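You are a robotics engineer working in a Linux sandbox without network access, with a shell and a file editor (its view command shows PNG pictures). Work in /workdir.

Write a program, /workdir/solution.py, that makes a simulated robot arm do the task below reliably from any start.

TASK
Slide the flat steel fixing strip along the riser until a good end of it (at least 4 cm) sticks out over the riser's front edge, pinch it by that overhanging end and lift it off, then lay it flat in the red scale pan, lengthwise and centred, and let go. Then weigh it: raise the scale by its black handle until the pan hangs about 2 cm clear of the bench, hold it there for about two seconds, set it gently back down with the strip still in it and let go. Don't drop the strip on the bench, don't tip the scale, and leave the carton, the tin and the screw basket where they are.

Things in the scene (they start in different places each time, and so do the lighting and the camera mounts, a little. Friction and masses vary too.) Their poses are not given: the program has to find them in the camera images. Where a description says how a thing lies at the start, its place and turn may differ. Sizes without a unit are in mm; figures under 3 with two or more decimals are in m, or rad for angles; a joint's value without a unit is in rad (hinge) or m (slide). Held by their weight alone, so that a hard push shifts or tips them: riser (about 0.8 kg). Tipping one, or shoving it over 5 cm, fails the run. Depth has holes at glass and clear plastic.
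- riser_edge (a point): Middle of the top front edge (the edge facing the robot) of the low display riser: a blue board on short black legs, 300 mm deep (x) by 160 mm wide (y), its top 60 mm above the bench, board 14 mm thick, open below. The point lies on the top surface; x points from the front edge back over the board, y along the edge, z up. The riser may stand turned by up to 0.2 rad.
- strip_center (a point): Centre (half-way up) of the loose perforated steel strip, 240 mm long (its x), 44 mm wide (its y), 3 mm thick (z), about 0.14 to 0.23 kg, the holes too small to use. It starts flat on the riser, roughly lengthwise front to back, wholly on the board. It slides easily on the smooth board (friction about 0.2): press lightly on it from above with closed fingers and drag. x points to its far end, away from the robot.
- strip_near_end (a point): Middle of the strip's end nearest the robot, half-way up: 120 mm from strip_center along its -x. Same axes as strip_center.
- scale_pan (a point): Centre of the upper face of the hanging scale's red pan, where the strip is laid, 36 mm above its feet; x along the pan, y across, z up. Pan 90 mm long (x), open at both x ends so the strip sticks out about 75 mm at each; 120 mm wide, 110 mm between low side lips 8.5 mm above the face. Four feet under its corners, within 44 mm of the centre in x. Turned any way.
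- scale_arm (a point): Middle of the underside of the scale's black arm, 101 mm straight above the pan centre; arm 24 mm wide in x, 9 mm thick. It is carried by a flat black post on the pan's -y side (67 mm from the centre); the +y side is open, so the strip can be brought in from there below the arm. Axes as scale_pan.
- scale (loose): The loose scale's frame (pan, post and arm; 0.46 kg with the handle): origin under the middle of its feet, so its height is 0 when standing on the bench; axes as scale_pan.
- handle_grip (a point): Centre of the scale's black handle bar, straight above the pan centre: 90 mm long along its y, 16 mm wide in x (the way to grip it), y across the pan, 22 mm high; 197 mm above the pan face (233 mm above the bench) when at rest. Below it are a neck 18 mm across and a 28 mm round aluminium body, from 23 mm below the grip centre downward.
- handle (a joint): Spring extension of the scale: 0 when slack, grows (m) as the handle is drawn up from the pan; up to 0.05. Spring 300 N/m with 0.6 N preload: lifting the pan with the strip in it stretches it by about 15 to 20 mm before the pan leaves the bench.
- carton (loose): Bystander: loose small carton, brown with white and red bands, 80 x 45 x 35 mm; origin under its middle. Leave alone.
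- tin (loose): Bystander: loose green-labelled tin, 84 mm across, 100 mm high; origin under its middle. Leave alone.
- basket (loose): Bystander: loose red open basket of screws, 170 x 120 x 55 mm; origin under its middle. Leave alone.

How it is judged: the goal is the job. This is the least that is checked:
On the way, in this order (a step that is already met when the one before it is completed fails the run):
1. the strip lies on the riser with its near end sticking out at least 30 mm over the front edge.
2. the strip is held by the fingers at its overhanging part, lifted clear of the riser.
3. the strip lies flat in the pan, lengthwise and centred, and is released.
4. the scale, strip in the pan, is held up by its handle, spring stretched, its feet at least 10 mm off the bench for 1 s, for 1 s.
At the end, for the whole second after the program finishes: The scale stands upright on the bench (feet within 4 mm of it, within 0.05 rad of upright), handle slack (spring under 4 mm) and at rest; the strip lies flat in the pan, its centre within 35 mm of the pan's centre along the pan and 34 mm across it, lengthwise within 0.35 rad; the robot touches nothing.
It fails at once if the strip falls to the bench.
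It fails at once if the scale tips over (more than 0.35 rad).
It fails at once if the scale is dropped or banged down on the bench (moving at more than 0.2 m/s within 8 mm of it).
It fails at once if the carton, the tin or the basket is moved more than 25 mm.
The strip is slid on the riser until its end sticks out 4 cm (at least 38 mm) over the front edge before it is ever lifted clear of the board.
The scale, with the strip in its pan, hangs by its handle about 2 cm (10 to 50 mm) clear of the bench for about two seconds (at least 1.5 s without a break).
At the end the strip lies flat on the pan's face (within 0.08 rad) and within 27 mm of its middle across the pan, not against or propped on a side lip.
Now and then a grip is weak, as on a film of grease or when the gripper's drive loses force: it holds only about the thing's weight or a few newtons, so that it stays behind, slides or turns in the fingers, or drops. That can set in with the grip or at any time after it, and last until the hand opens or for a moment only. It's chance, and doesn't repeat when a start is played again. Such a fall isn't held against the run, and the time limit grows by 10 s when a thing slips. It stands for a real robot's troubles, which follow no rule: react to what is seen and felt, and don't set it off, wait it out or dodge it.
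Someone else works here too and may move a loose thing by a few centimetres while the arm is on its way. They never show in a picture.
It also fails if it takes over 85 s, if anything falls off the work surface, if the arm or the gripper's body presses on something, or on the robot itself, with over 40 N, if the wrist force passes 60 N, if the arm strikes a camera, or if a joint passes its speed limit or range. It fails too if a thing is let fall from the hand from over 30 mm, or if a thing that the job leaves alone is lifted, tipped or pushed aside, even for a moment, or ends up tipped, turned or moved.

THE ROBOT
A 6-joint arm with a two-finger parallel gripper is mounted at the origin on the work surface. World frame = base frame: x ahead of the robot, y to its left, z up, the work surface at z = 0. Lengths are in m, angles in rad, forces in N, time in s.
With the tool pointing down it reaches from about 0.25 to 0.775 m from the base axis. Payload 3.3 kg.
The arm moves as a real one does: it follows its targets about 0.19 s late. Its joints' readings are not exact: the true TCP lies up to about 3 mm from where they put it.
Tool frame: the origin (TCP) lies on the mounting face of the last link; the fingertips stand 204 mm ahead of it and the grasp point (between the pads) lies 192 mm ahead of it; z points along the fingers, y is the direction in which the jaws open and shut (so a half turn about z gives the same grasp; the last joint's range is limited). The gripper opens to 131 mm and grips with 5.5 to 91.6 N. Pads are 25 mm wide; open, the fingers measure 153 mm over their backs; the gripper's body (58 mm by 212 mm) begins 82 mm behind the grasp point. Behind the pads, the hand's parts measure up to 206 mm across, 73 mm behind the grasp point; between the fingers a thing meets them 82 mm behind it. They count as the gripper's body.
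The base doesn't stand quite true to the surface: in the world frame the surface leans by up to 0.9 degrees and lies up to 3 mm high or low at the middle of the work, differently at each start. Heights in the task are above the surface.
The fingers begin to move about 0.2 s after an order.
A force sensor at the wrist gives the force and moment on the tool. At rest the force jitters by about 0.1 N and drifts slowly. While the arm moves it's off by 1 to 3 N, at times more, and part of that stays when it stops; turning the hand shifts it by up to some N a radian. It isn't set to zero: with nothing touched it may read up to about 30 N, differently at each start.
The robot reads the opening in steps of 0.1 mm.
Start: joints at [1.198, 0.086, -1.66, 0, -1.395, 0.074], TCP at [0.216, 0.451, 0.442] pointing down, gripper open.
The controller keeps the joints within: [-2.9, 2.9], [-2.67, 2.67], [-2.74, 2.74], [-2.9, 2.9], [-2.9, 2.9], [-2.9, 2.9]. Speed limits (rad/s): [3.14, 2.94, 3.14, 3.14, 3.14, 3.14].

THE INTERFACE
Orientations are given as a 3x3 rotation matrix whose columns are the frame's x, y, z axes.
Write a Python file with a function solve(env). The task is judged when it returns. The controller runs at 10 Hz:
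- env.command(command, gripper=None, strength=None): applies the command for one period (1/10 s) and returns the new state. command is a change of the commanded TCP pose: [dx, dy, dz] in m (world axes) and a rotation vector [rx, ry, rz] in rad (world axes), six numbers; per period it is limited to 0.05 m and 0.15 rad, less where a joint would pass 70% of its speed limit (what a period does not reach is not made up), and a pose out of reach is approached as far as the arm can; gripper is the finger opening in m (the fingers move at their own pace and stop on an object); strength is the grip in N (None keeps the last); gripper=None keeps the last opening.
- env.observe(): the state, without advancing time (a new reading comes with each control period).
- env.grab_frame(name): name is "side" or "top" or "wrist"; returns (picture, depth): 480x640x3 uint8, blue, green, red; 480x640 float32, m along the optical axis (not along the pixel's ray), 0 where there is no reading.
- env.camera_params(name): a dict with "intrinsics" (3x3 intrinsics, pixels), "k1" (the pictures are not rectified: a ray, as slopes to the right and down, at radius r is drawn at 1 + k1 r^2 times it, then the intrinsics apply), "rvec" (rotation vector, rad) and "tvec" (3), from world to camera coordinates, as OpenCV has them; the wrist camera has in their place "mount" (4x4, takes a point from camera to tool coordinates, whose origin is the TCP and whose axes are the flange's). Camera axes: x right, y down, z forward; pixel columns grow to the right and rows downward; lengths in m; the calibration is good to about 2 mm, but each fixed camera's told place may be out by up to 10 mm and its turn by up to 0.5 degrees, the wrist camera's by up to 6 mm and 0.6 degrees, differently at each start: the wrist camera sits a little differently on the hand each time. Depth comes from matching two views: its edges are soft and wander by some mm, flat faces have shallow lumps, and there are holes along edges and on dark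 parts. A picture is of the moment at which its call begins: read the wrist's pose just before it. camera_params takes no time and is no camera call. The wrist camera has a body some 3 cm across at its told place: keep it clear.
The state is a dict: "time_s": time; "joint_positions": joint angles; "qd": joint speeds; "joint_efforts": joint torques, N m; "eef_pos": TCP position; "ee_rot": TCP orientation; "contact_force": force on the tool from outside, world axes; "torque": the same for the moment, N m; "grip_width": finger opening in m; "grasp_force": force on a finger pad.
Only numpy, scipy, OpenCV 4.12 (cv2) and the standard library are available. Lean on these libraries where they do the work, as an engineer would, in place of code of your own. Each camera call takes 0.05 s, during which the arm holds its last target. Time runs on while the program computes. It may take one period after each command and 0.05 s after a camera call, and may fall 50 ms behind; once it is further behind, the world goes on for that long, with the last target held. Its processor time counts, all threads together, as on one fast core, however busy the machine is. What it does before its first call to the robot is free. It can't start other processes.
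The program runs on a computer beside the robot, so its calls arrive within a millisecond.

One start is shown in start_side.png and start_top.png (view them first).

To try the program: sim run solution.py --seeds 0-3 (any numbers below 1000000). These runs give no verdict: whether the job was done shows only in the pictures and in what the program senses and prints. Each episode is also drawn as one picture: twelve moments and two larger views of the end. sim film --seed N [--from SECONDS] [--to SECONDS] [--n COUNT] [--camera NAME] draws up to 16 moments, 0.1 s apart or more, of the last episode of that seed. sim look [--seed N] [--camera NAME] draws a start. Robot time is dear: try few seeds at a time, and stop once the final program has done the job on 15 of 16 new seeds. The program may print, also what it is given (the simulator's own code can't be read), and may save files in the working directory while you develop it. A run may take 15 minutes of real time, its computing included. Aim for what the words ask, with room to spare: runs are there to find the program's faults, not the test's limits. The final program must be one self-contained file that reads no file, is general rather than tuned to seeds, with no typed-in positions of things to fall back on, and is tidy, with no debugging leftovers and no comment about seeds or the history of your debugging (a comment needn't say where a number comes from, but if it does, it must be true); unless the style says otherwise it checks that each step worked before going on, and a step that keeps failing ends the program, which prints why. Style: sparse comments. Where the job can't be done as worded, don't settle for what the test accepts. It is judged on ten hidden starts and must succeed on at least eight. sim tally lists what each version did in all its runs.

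View /workdir/start_side.png

View /workdir/start_top.png

```bash
cd /workdir; ls -la; sim --help; sim run --help; sim film --help; sim look --help; nproc; python3 -V
```

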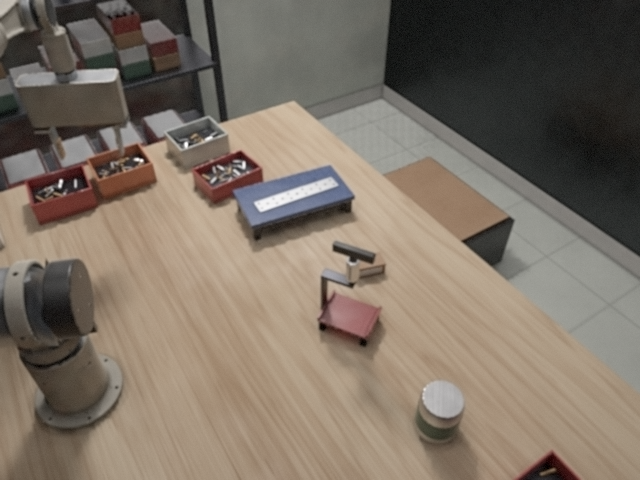

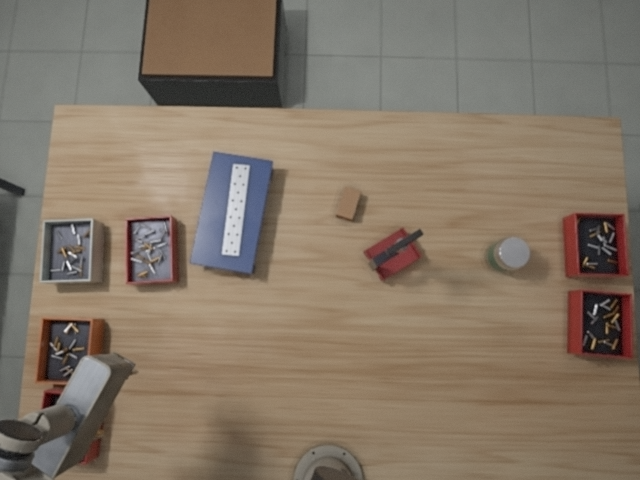

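```text
total 756
drwxr-xr-x  3 agent agent   4096 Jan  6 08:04 .
drwxr-xr-x 23 root  root    4096 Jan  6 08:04 ..
drwxr-xr-x  2 agent agent   4096 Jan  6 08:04 pics
-rw-r--r--  1 agent agent 395895 Jan  1  1970 start_side.png
-rw-r--r--  1 agent agent 364089 Jan  1  1970 start_top.png
usage: sim [-h] {run,look,film,tally} ...

positional arguments:
  {run,look,film,tally}

options:
  -h, --help            show this help message and exit
usage: sim run [-h] [--seeds SEEDS] [--film] program

positional arguments:
  program

options:
  -h, --help     show this help message and exit
  --seeds SEEDS
  --film
usage: sim film [-h] [--seed SEED] [--from START] [--to STOP] [--n N]
                [--camera CAMERA]

options:
  -h, --help       show this help message and exit
  --seed SEED
  --from START
  --to STOP
  --n N
  --camera CAMERA
usage: sim look [-h] [--seed SEED] [--camera CAMERA]

options:
  -h, --help       show this help message and exit
  --seed SEED
  --camera CAMERA
4
Python 3.13.15
```

```bash
cd /workdir; for s in 1 2 3 4 5 6 7 8; do sim look --seed $s --camera top; done; sim look --seed 1 --camera wrist; ls pics; python3 -c "import cv2,scipy,numpy;print(cv2.__version__,scipy.__version__,numpy.__version__)"; pip list 2>/dev/null
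```

```bash
cd /workdir; mkdir -p data; cat > cap.py <<'E'
import numpy as np, pickle, time
def solve(env):
    s=env.observe(); print(s)
    d={'s':s}
    for n in ('top','side','wrist'):
        d[n]=(env.grab_frame(n),env.camera_params(n)); print(n,d[n][1])
    pickle.dump(d,open('data/cap_%d.pkl'%int(time.time()*1000),'wb'))
E
sim run cap.py --seeds 0-1; ls data
```

```text
picture: /workdir/pics/look_1.png
picture: /workdir/pics/look_2.png
picture: /workdir/pics/look_3.png
picture: /workdir/pics/look_4.png
picture: /workdir/pics/look_5.png
picture: /workdir/pics/look_6.png
picture: /workdir/pics/look_7.png
picture: /workdir/pics/look_8.png
picture: /workdir/pics/look_9.png
look_1.png
look_2.png
look_3.png
look_4.png
look_5.png
look_6.png
look_7.png
look_8.png
look_9.png
4.12.0 1.16.1 2.3.5
```

```text
seed 0: ran (1.45 s)
  peaks (forces smoothed over 0.04 s; joint_speed as a share of its limit): {'wrist_N': 0.02, 'joint_speed': 0.0}
  printed:
    {'time_s': 0.0, 'joint_positions': array([ 1.19797384e+00,  8.64809676e-02, -1.66073772e+00,  1.23594558e-04,
           -1.39519477e+00,  7.39283189e-02]), 'qd': array([ 2.31043886e-04, -4.40759019e-04, -2.63361483e-04,  3.56734669e-05,
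           -1.22610398e-03, -2.61075342e-04]), 'joint_efforts': array([-3.47552805e-02, -2.85393216e+01,  1.90409790e+01, -9.86948760e-01,
           -4.08627943e-02,  6.12665286e-03]), 'eef_pos': array([0.21601308, 0.45088062, 0.44180469]), 'ee_rot': array([[ 4.32056865e-01,  9.01846270e-01, -4.12307804e-04],
           [ 9.01845985e-01, -4.32057058e-01, -7.20090246e-04],
           [-8.27551199e-04, -6.07182039e-05, -9.99999656e-01]]), 'contact_force': array([ 2.21312032,  4.12461695, -6.90050414]), 'torque': array([ 0.09753035, -0.12702727, -0.04317545]), 'grasp_force': 0.0, 'grip_width': 0.131124}
    top {'intrinsics': array([[500.6075394 ,   0.        , 321.99118451],
           [  0.        , 500.6075394 , 237.02069172],
           [  0.        ,   0.        ,   1.        ]]), 'k1': -0.03359228930586179, 'rvec': array([ 2.11474651, -2.13762072,  0.18202148]), 'tvec': array([0.0037323 , 0.61042758, 1.20583987])}
    side {'intrinsics': array([[535.70694119,   0.        , 323.82196252],
           [  0.        , 535.70694119, 233.25067408],
           [  0.        ,   0.        ,   1.        ]]), 'k1': -0.03150540411094264, 'rvec': array([ 2.24467268, -0.63217688,  0.27386694]), 'tvec': array([-0.50320484,  0.31914656,  1.10064045])}
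    wrist {'intrinsics': array([[357.60779485,   0.        , 316.18527092],
           [  0.        , 357.60779485, 242.18598619],
           [  0.        ,   0.        ,   1.        ]]), 'k1': -0.06433372669923806, 'mount': array([[ 1.85847282e-04, -9.66571361e-01, -2.56397677e-01,
             7.77985305e-02],
           [ 9.99999960e-01,  2.34357446e-04, -1.58643874e-04,
             6.88657129e-03],
           [ 2.13429330e-04, -2.56397637e-01,  9.66571366e-01,
             1.91273884e-02],
           [ 0.00000000e+00,  0.00000000e+00,  0.00000000e+00,
             1.00000000e+00]])}
seed 1: ran (1.45 s)
  peaks (forces smoothed over 0.04 s; joint_speed as a share of its limit): {'wrist_N': 0.03, 'joint_speed': 0.0}
  printed:
    {'time_s': 0.0, 'joint_positions': array([ 1.19801218e+00,  8.65055419e-02, -1.66078506e+00,  9.38003614e-05,
           -1.39519184e+00,  7.40164449e-02]), 'qd': array([-3.36704938e-05,  7.58387168e-05, -8.80787532e-04,  7.58404323e-05,
            6.79629610e-04,  6.31445706e-04]), 'joint_efforts': array([-2.63950754e-01, -2.19870787e+01,  1.91341148e+01, -1.01464777e+00,
            2.14470395e-02,  1.41787831e-02]), 'eef_pos': array([0.21599753, 0.45088169, 0.44177191]), 'ee_rot': array([[ 4.32097044e-01,  9.01827021e-01, -4.10082514e-04],
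           [ 9.01826671e-01, -4.32097238e-01, -7.95033550e-04],
           [-8.94178260e-04, -2.62917025e-05, -9.99999600e-01]]), 'contact_force': array([ 0.57858421, -4.02409315, -1.7818699 ]), 'torque': array([-0.02894659,  0.02618767, -0.046849  ]), 'grasp_force': 0.0, 'grip_width': 0.131124}
    top {'intrinsics': array([[500.6075394 ,   0.        , 321.99118451],
           [  0.        , 500.6075394 , 237.02069172],
           [  0.        ,   0.        ,   1.        ]]), 'k1': -0.03359228930586179, 'rvec': array([ 2.10796581, -2.15171092,  0.1805835 ]), 'tvec': array([0.02856878, 0.60042906, 1.22790657])}
    side {'intrinsics': array([[535.70694119,   0.        , 323.82196252],
           [  0.        , 535.70694119, 233.25067408],
           [  0.        ,   0.        ,   1.        ]]), 'k1': -0.03150540411094264, 'rvec': array([ 2.25556315, -0.68168257,  0.24690893]), 'tvec': array([-0.48676326,  0.34499759,  1.10878547])}
    wrist {'intrinsics': array([[357.60779485,   0.        , 316.18527092],
           [  0.        , 357.60779485, 242.18598619],
           [  0.        ,   0.        ,   1.        ]]), 'k1': -0.06433372669923806, 'mount': array([[ 1.85847282e-04, -9.66571361e-01, -2.56397677e-01,
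             7.77979537e-02],
           [ 9.99999960e-01,  2.34357446e-04, -1.58643874e-04,
             6.89202441e-03],
           [ 2.13429330e-04, -2.56397637e-01,  9.66571366e-01,
             1.91293999e-02],
           [ 0.00000000e+00,  0.00000000e+00,  0.00000000e+00,
             1.00000000e+00]])}
2 run
cap_1799222719456.pkl
cap_1799222720329.pkl
```

```bash
cd /workdir; python3 -c "
import cv2,numpy as np,pickle,glob
im=[cv2.resize(cv2.imread(f'pics/look_{i}.png'),(640,480)) for i in range(1,10)]
cv2.imwrite('m.png',np.vstack([np.hstack(im[i:i+3]) for i in (0,3,6)]))
d=pickle.load(open(sorted(glob.glob('data/cap*'))[0],'rb'))
r=[]
for n in ('top','side','wrist'):
    p,z=d[n][0]; v=z[z>0]; lo,hi=np.percentile(v,[1,70])
    c=cv2.applyColorMap(np.uint8(np.clip((z-lo)/(hi-lo),0,1)*255),cv2.COLORMAP_JET); c[z==0]=0
    r.append(np.vstack([p,c]))
cv2.imwrite('d.png',np.hstack(r))
"
```

View /workdir/m.png

View /workdir/d.png

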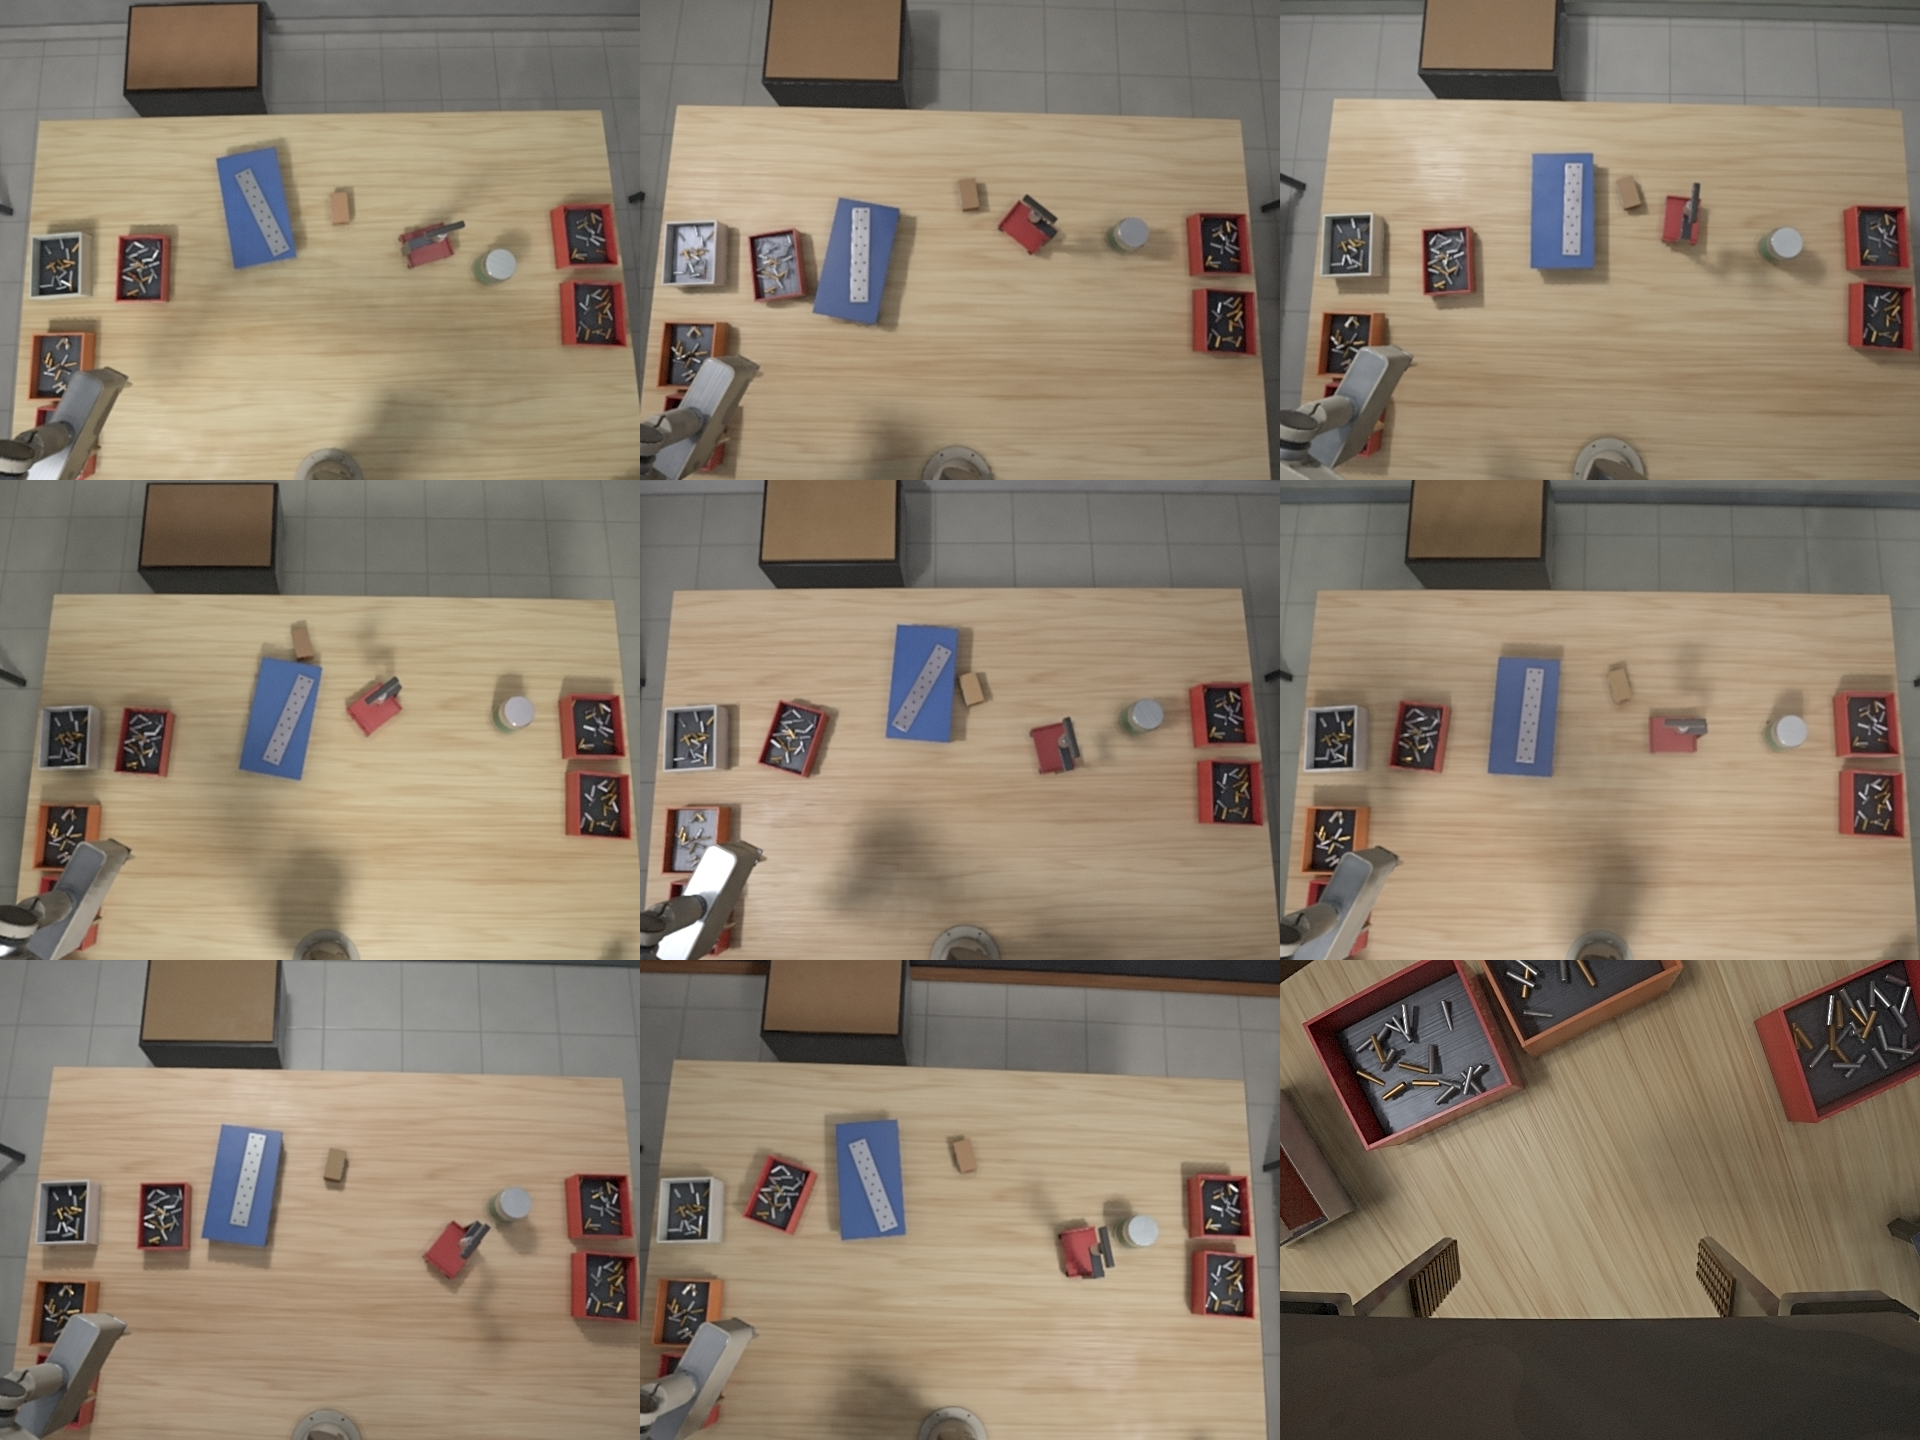

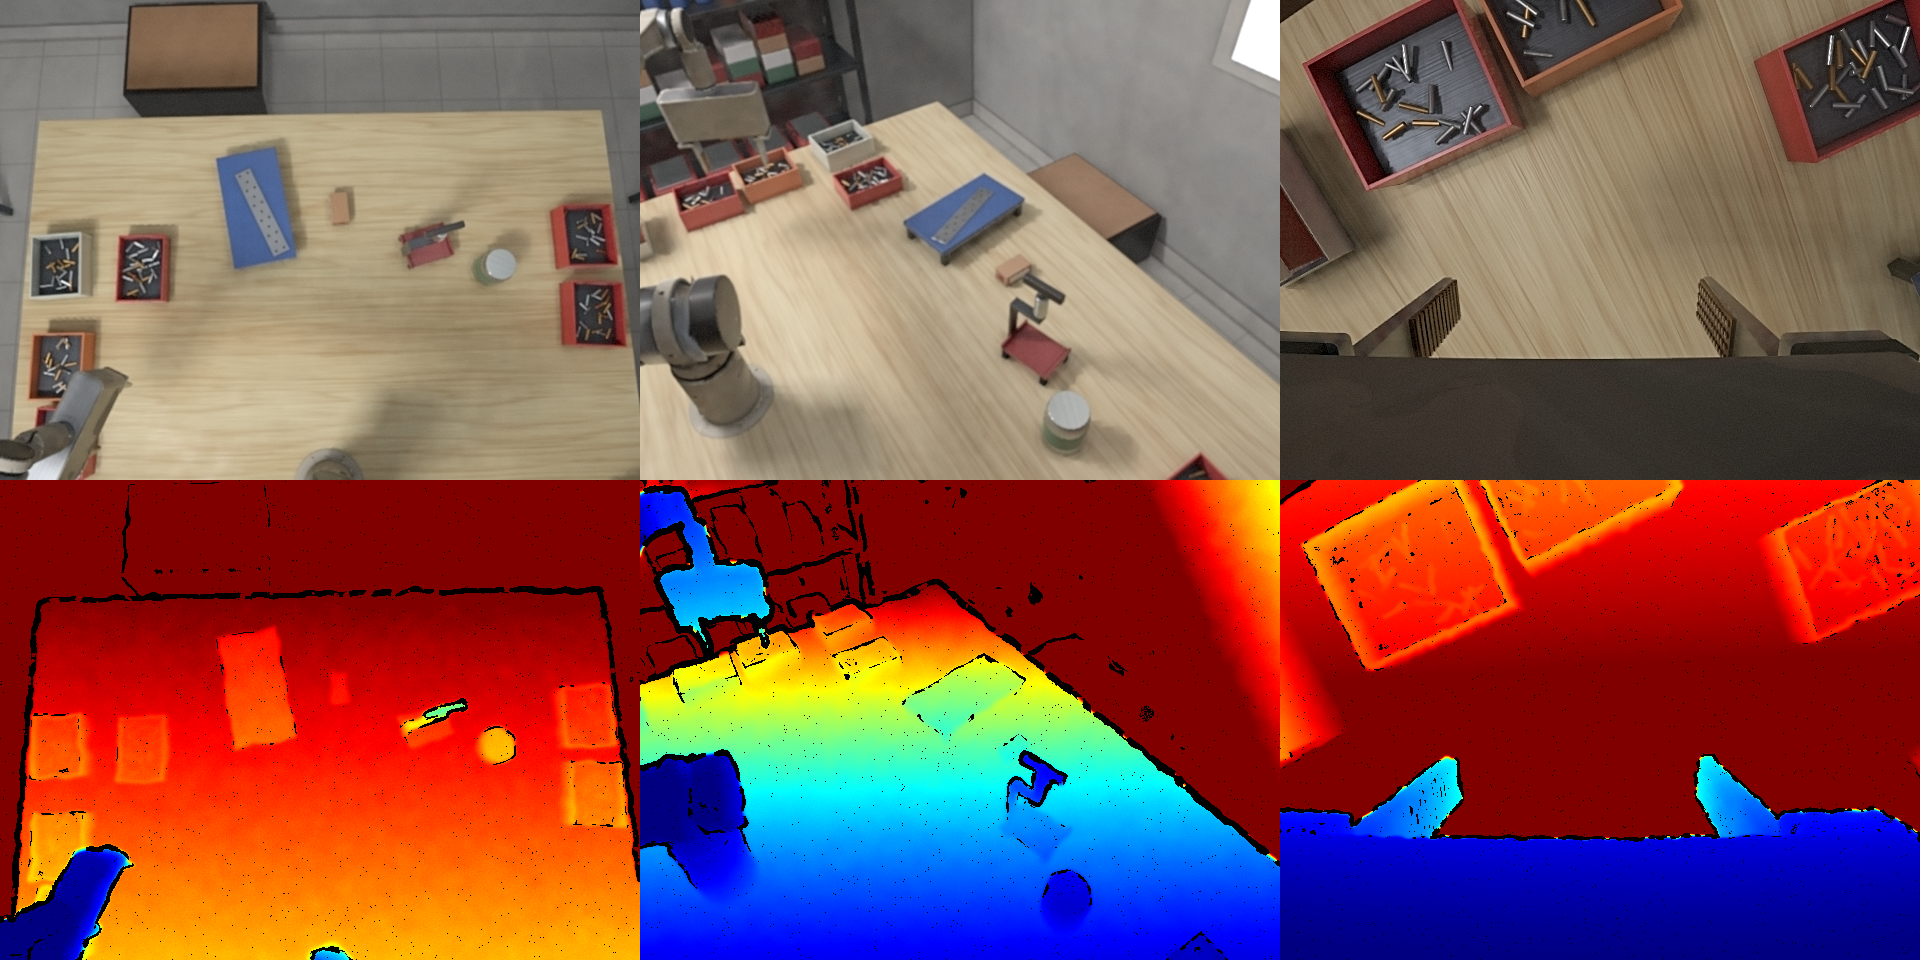

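```bash
cd /workdir; cat > lib0.py <<'E'
import numpy as np, cv2, pickle
from scipy.spatial.transform import Rotation as Rot
def rays(p):
    K=p['intrinsics']; u,v=np.meshgrid(np.arange(640.),np.arange(480.))
    d=np.stack([(u-K[0,2])/K[0,0],(v-K[1,2])/K[1,1]],-1); x=d.copy()
    for _ in range(8): x=d/(1+p['k1']*(x*x).sum(-1,keepdims=True))
    return np.concatenate([x,np.ones((480,640,1))],-1)
def cloud(fr,p,s=None):
    c=rays(p)*fr[1][...,None]
    if 'mount' in p:
        c=c@p['mount'][:3,:3].T+p['mount'][:3,3]
        return c if s is None else c@s['ee_rot'].T+s['eef_pos']
    R=Rot.from_rotvec(p['rvec']).as_matrix(); return (c-p['tvec'])@R
def ori(yaw,tilt=0):
    return Rot.from_euler('ZYX',[yaw,-tilt,np.pi]).as_matrix()
E
cat > ex1.py <<'E'
import sys; sys.path.insert(0,'/workdir')
from lib0 import *
import time
def solve(env):
    log=[]; pics=[]
    s=env.observe(); C=[s['eef_pos'].copy(),s['ee_rot'].copy()]
    def step(p,R,**k):
        s=env.command(np.r_[p-C[0],Rot.from_matrix(R@C[1].T).as_rotvec()],**k); C[:]=p.copy(),R; log.append((s,p.copy(),R)); return s
    def move(g,R,v=.3,w=.9,**k):
        p=np.array(g)-R[:,2]*.204; p0,R0=C; rv=Rot.from_matrix(R@R0.T).as_rotvec()
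        n=int(max(np.linalg.norm(p-p0)/v,np.linalg.norm(rv)/w,.3)*15)+1
        for i in range(1,n+1):
            t=i/n; t=t*t*(3-2*t); step(p0+(p-p0)*t,Rot.from_rotvec(rv*t).as_matrix()@R0,**k)
        for i in range(6): s=step(p,R)
        print('err',(s['eef_pos']-p).round(4),s['joint_positions'].round(2),s['contact_force'].round(2),s['torque'].round(3),s['time_s'])
    def snap(n='wrist'):
        s=env.observe(); pics.append((n,s,env.grab_frame(n),env.camera_params(n)))
    snap('top');snap('side');snap()
    _,_,fr,p=pics[0]; P=cloud(fr,p); im=fr[0].astype(int)
    blue=(im[...,0]>im[...,2]+30)&(abs(P[...,2]-.06)<.02)&(fr[1]>0)
    c=np.median(P[blue],0); hull=cv2.convexHull(np.argwhere(blue)[:,::-1].astype(np.int32)); m=np.zeros((480,640),np.uint8); cv2.fillConvexPoly(m,hull,1); m=cv2.erode(m,np.ones((5,5)))
    sc=np.median(P[(m>0)&~blue&(fr[1]>0)],0)
    h=np.median(P[(abs(P[...,2]-.24)<.02)&(P[...,0]>.3)&(P[...,1]<.2)&(abs(P[...,1])<.5)&(fr[1]>0)],0)
    print(c,sc,h)
    move([h[0]-.04,h[1],.33],ori(0),gripper=0.0); snap()
    move([h[0]-.04,h[1],.29],ori(0,.26),gripper=0.06); snap()
    move([h[0],h[1],.29],ori(1.4,.26),gripper=0.06); snap()
    move([h[0],h[1],.29],ori(-1.4,.26),gripper=0.0); snap()
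    move([c[0]-.08,c[1],.29],ori(0,.0),gripper=0.0); snap()
    move([c[0]-.08,c[1],.17],ori(0,.26),gripper=0.0); snap()
    move([sc[0]-.03,sc[1]-.01,.085],ori(0),gripper=0.0); snap()
    f0=env.observe()['contact_force']
    for i in range(60):
        s=step(C[0]-[0,0,.0007],C[1]); f=s['contact_force']-f0
        if f[2]>3: break
    for i in range(8):
        s=step(C[0],C[1]); print((s['eef_pos']-C[0]).round(5),s['eef_pos'][2]-.204,(s['contact_force']-f0).round(2))
    snap();snap('side')
    for i in range(6):
        s=step(C[0]+[0,0,.0003],C[1]); s=step(C[0],C[1]);s=step(C[0],C[1]);print((s['eef_pos']-C[0]).round(5),s['eef_pos'][2]-.204,(s['contact_force']-f0).round(2))
    pickle.dump((log,pics),open('data/ex1.pkl','wb'))
E
sim run ex1.py --seeds 1
```

```text
seed 1: ran (27.87 s, 0.07 s of it while the program computed)
  peaks (forces smoothed over 0.04 s; joint_speed as a share of its limit): {'wrist_N': 11.8, 'joint_speed': 0.35}
  printed:
    [0.68122615 0.19447391 0.05659862] [0.66806483 0.16907279 0.05939929] [ 0.57858398 -0.24839066  0.23143292]
    err [-0.0001  0.0002  0.0006] [-0.37  0.31 -1.2   0.   -1.63 -0.37] [-1.34 -3.9  -1.94] [-0.025  0.04  -0.068] 4.7167
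    err [ 0.0006 -0.0001  0.0002] [-0.43  0.11 -1.54  0.11 -1.26 -0.46] [-1.3  -4.03 -1.77] [ 0.001  0.369 -0.092] 5.8667
    err [-0.0004 -0.0005  0.0005] [-0.49  0.49 -1.05  0.25 -1.68 -1.87] [ 0.56 -3.65 -2.  ] [-0.371  0.068 -0.042] 8.9167
    err [0.     0.     0.0004] [-0.22  0.29 -1.36 -0.25 -1.39  1.22] [-1.74 -1.76 -2.21] [ 0.359  0.061 -0.028] 14.2667
    err [-0.     -0.0002  0.0005] [ 0.37  0.42 -1.15 -0.   -1.57  0.37] [-1.12 -4.17 -1.74] [-0.02   0.03  -0.068] 17.3167
    err [0.0004 0.0001 0.0006] [ 0.43  0.26 -1.65 -0.13 -1.    0.49] [-1.49 -4.25 -2.08] [ 0.003  0.377 -0.084] 18.6667
    err [-0.0003  0.0004  0.0013] [ 0.3   0.58 -1.36 -0.   -1.2   0.3 ] [-1.29 -4.07 -1.87] [-0.008  0.029 -0.087] 20.0167
    [0.00014 0.0001  0.0022 ] 0.060598857228419595 [-0.97  0.06  7.57]
    [1.90e-04 9.00e-05 2.16e-03] 0.06056451987679726 [-1.74 -0.25 11.41]
    [0.00018 0.0001  0.00211] 0.06050961594643142 [-1.91 -0.15 11.27]
    [1.90e-04 6.00e-05 2.12e-03] 0.06052388676851647 [-2.04 -0.37 11.37]
    [2.00e-04 7.00e-05 2.16e-03] 0.060556950001879356 [-1.68 -0.22 11.45]
    [1.80e-04 5.00e-05 2.09e-03] 0.06049145392381025 [-2.01 -0.29 11.53]
    [1.9e-04 5.0e-05 2.1e-03] 0.06050198590905578 [-1.97 -0.34 11.44]
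    [2.00e-04 7.00e-05 2.14e-03] 0.060536754285815814 [-1.9  -0.35 11.52]
    [1.80e-04 6.00e-05 1.85e-03] 0.06055376781843411 [-1.86 -0.43 11.36]
    [1.80e-04 9.00e-05 1.53e-03] 0.06053201847323883 [-2.   -0.43 11.38]
    [1.70e-04 7.00e-05 1.23e-03] 0.06052597485567687 [-1.79 -0.27 11.5 ]
    [1.9e-04 6.0e-05 9.3e-04] 0.0605287123742336 [-1.88 -0.16 11.49]
    [0.00017 0.0001  0.0006 ] 0.06050208269328125 [-1.82 -0.35 11.45]
    [1.7e-04 9.0e-05 3.3e-04] 0.060530260266901864 [-1.8  -0.18 11.35]
seed 1 drawn, picture: /workdir/pics/film_3_1.png
1 run
```

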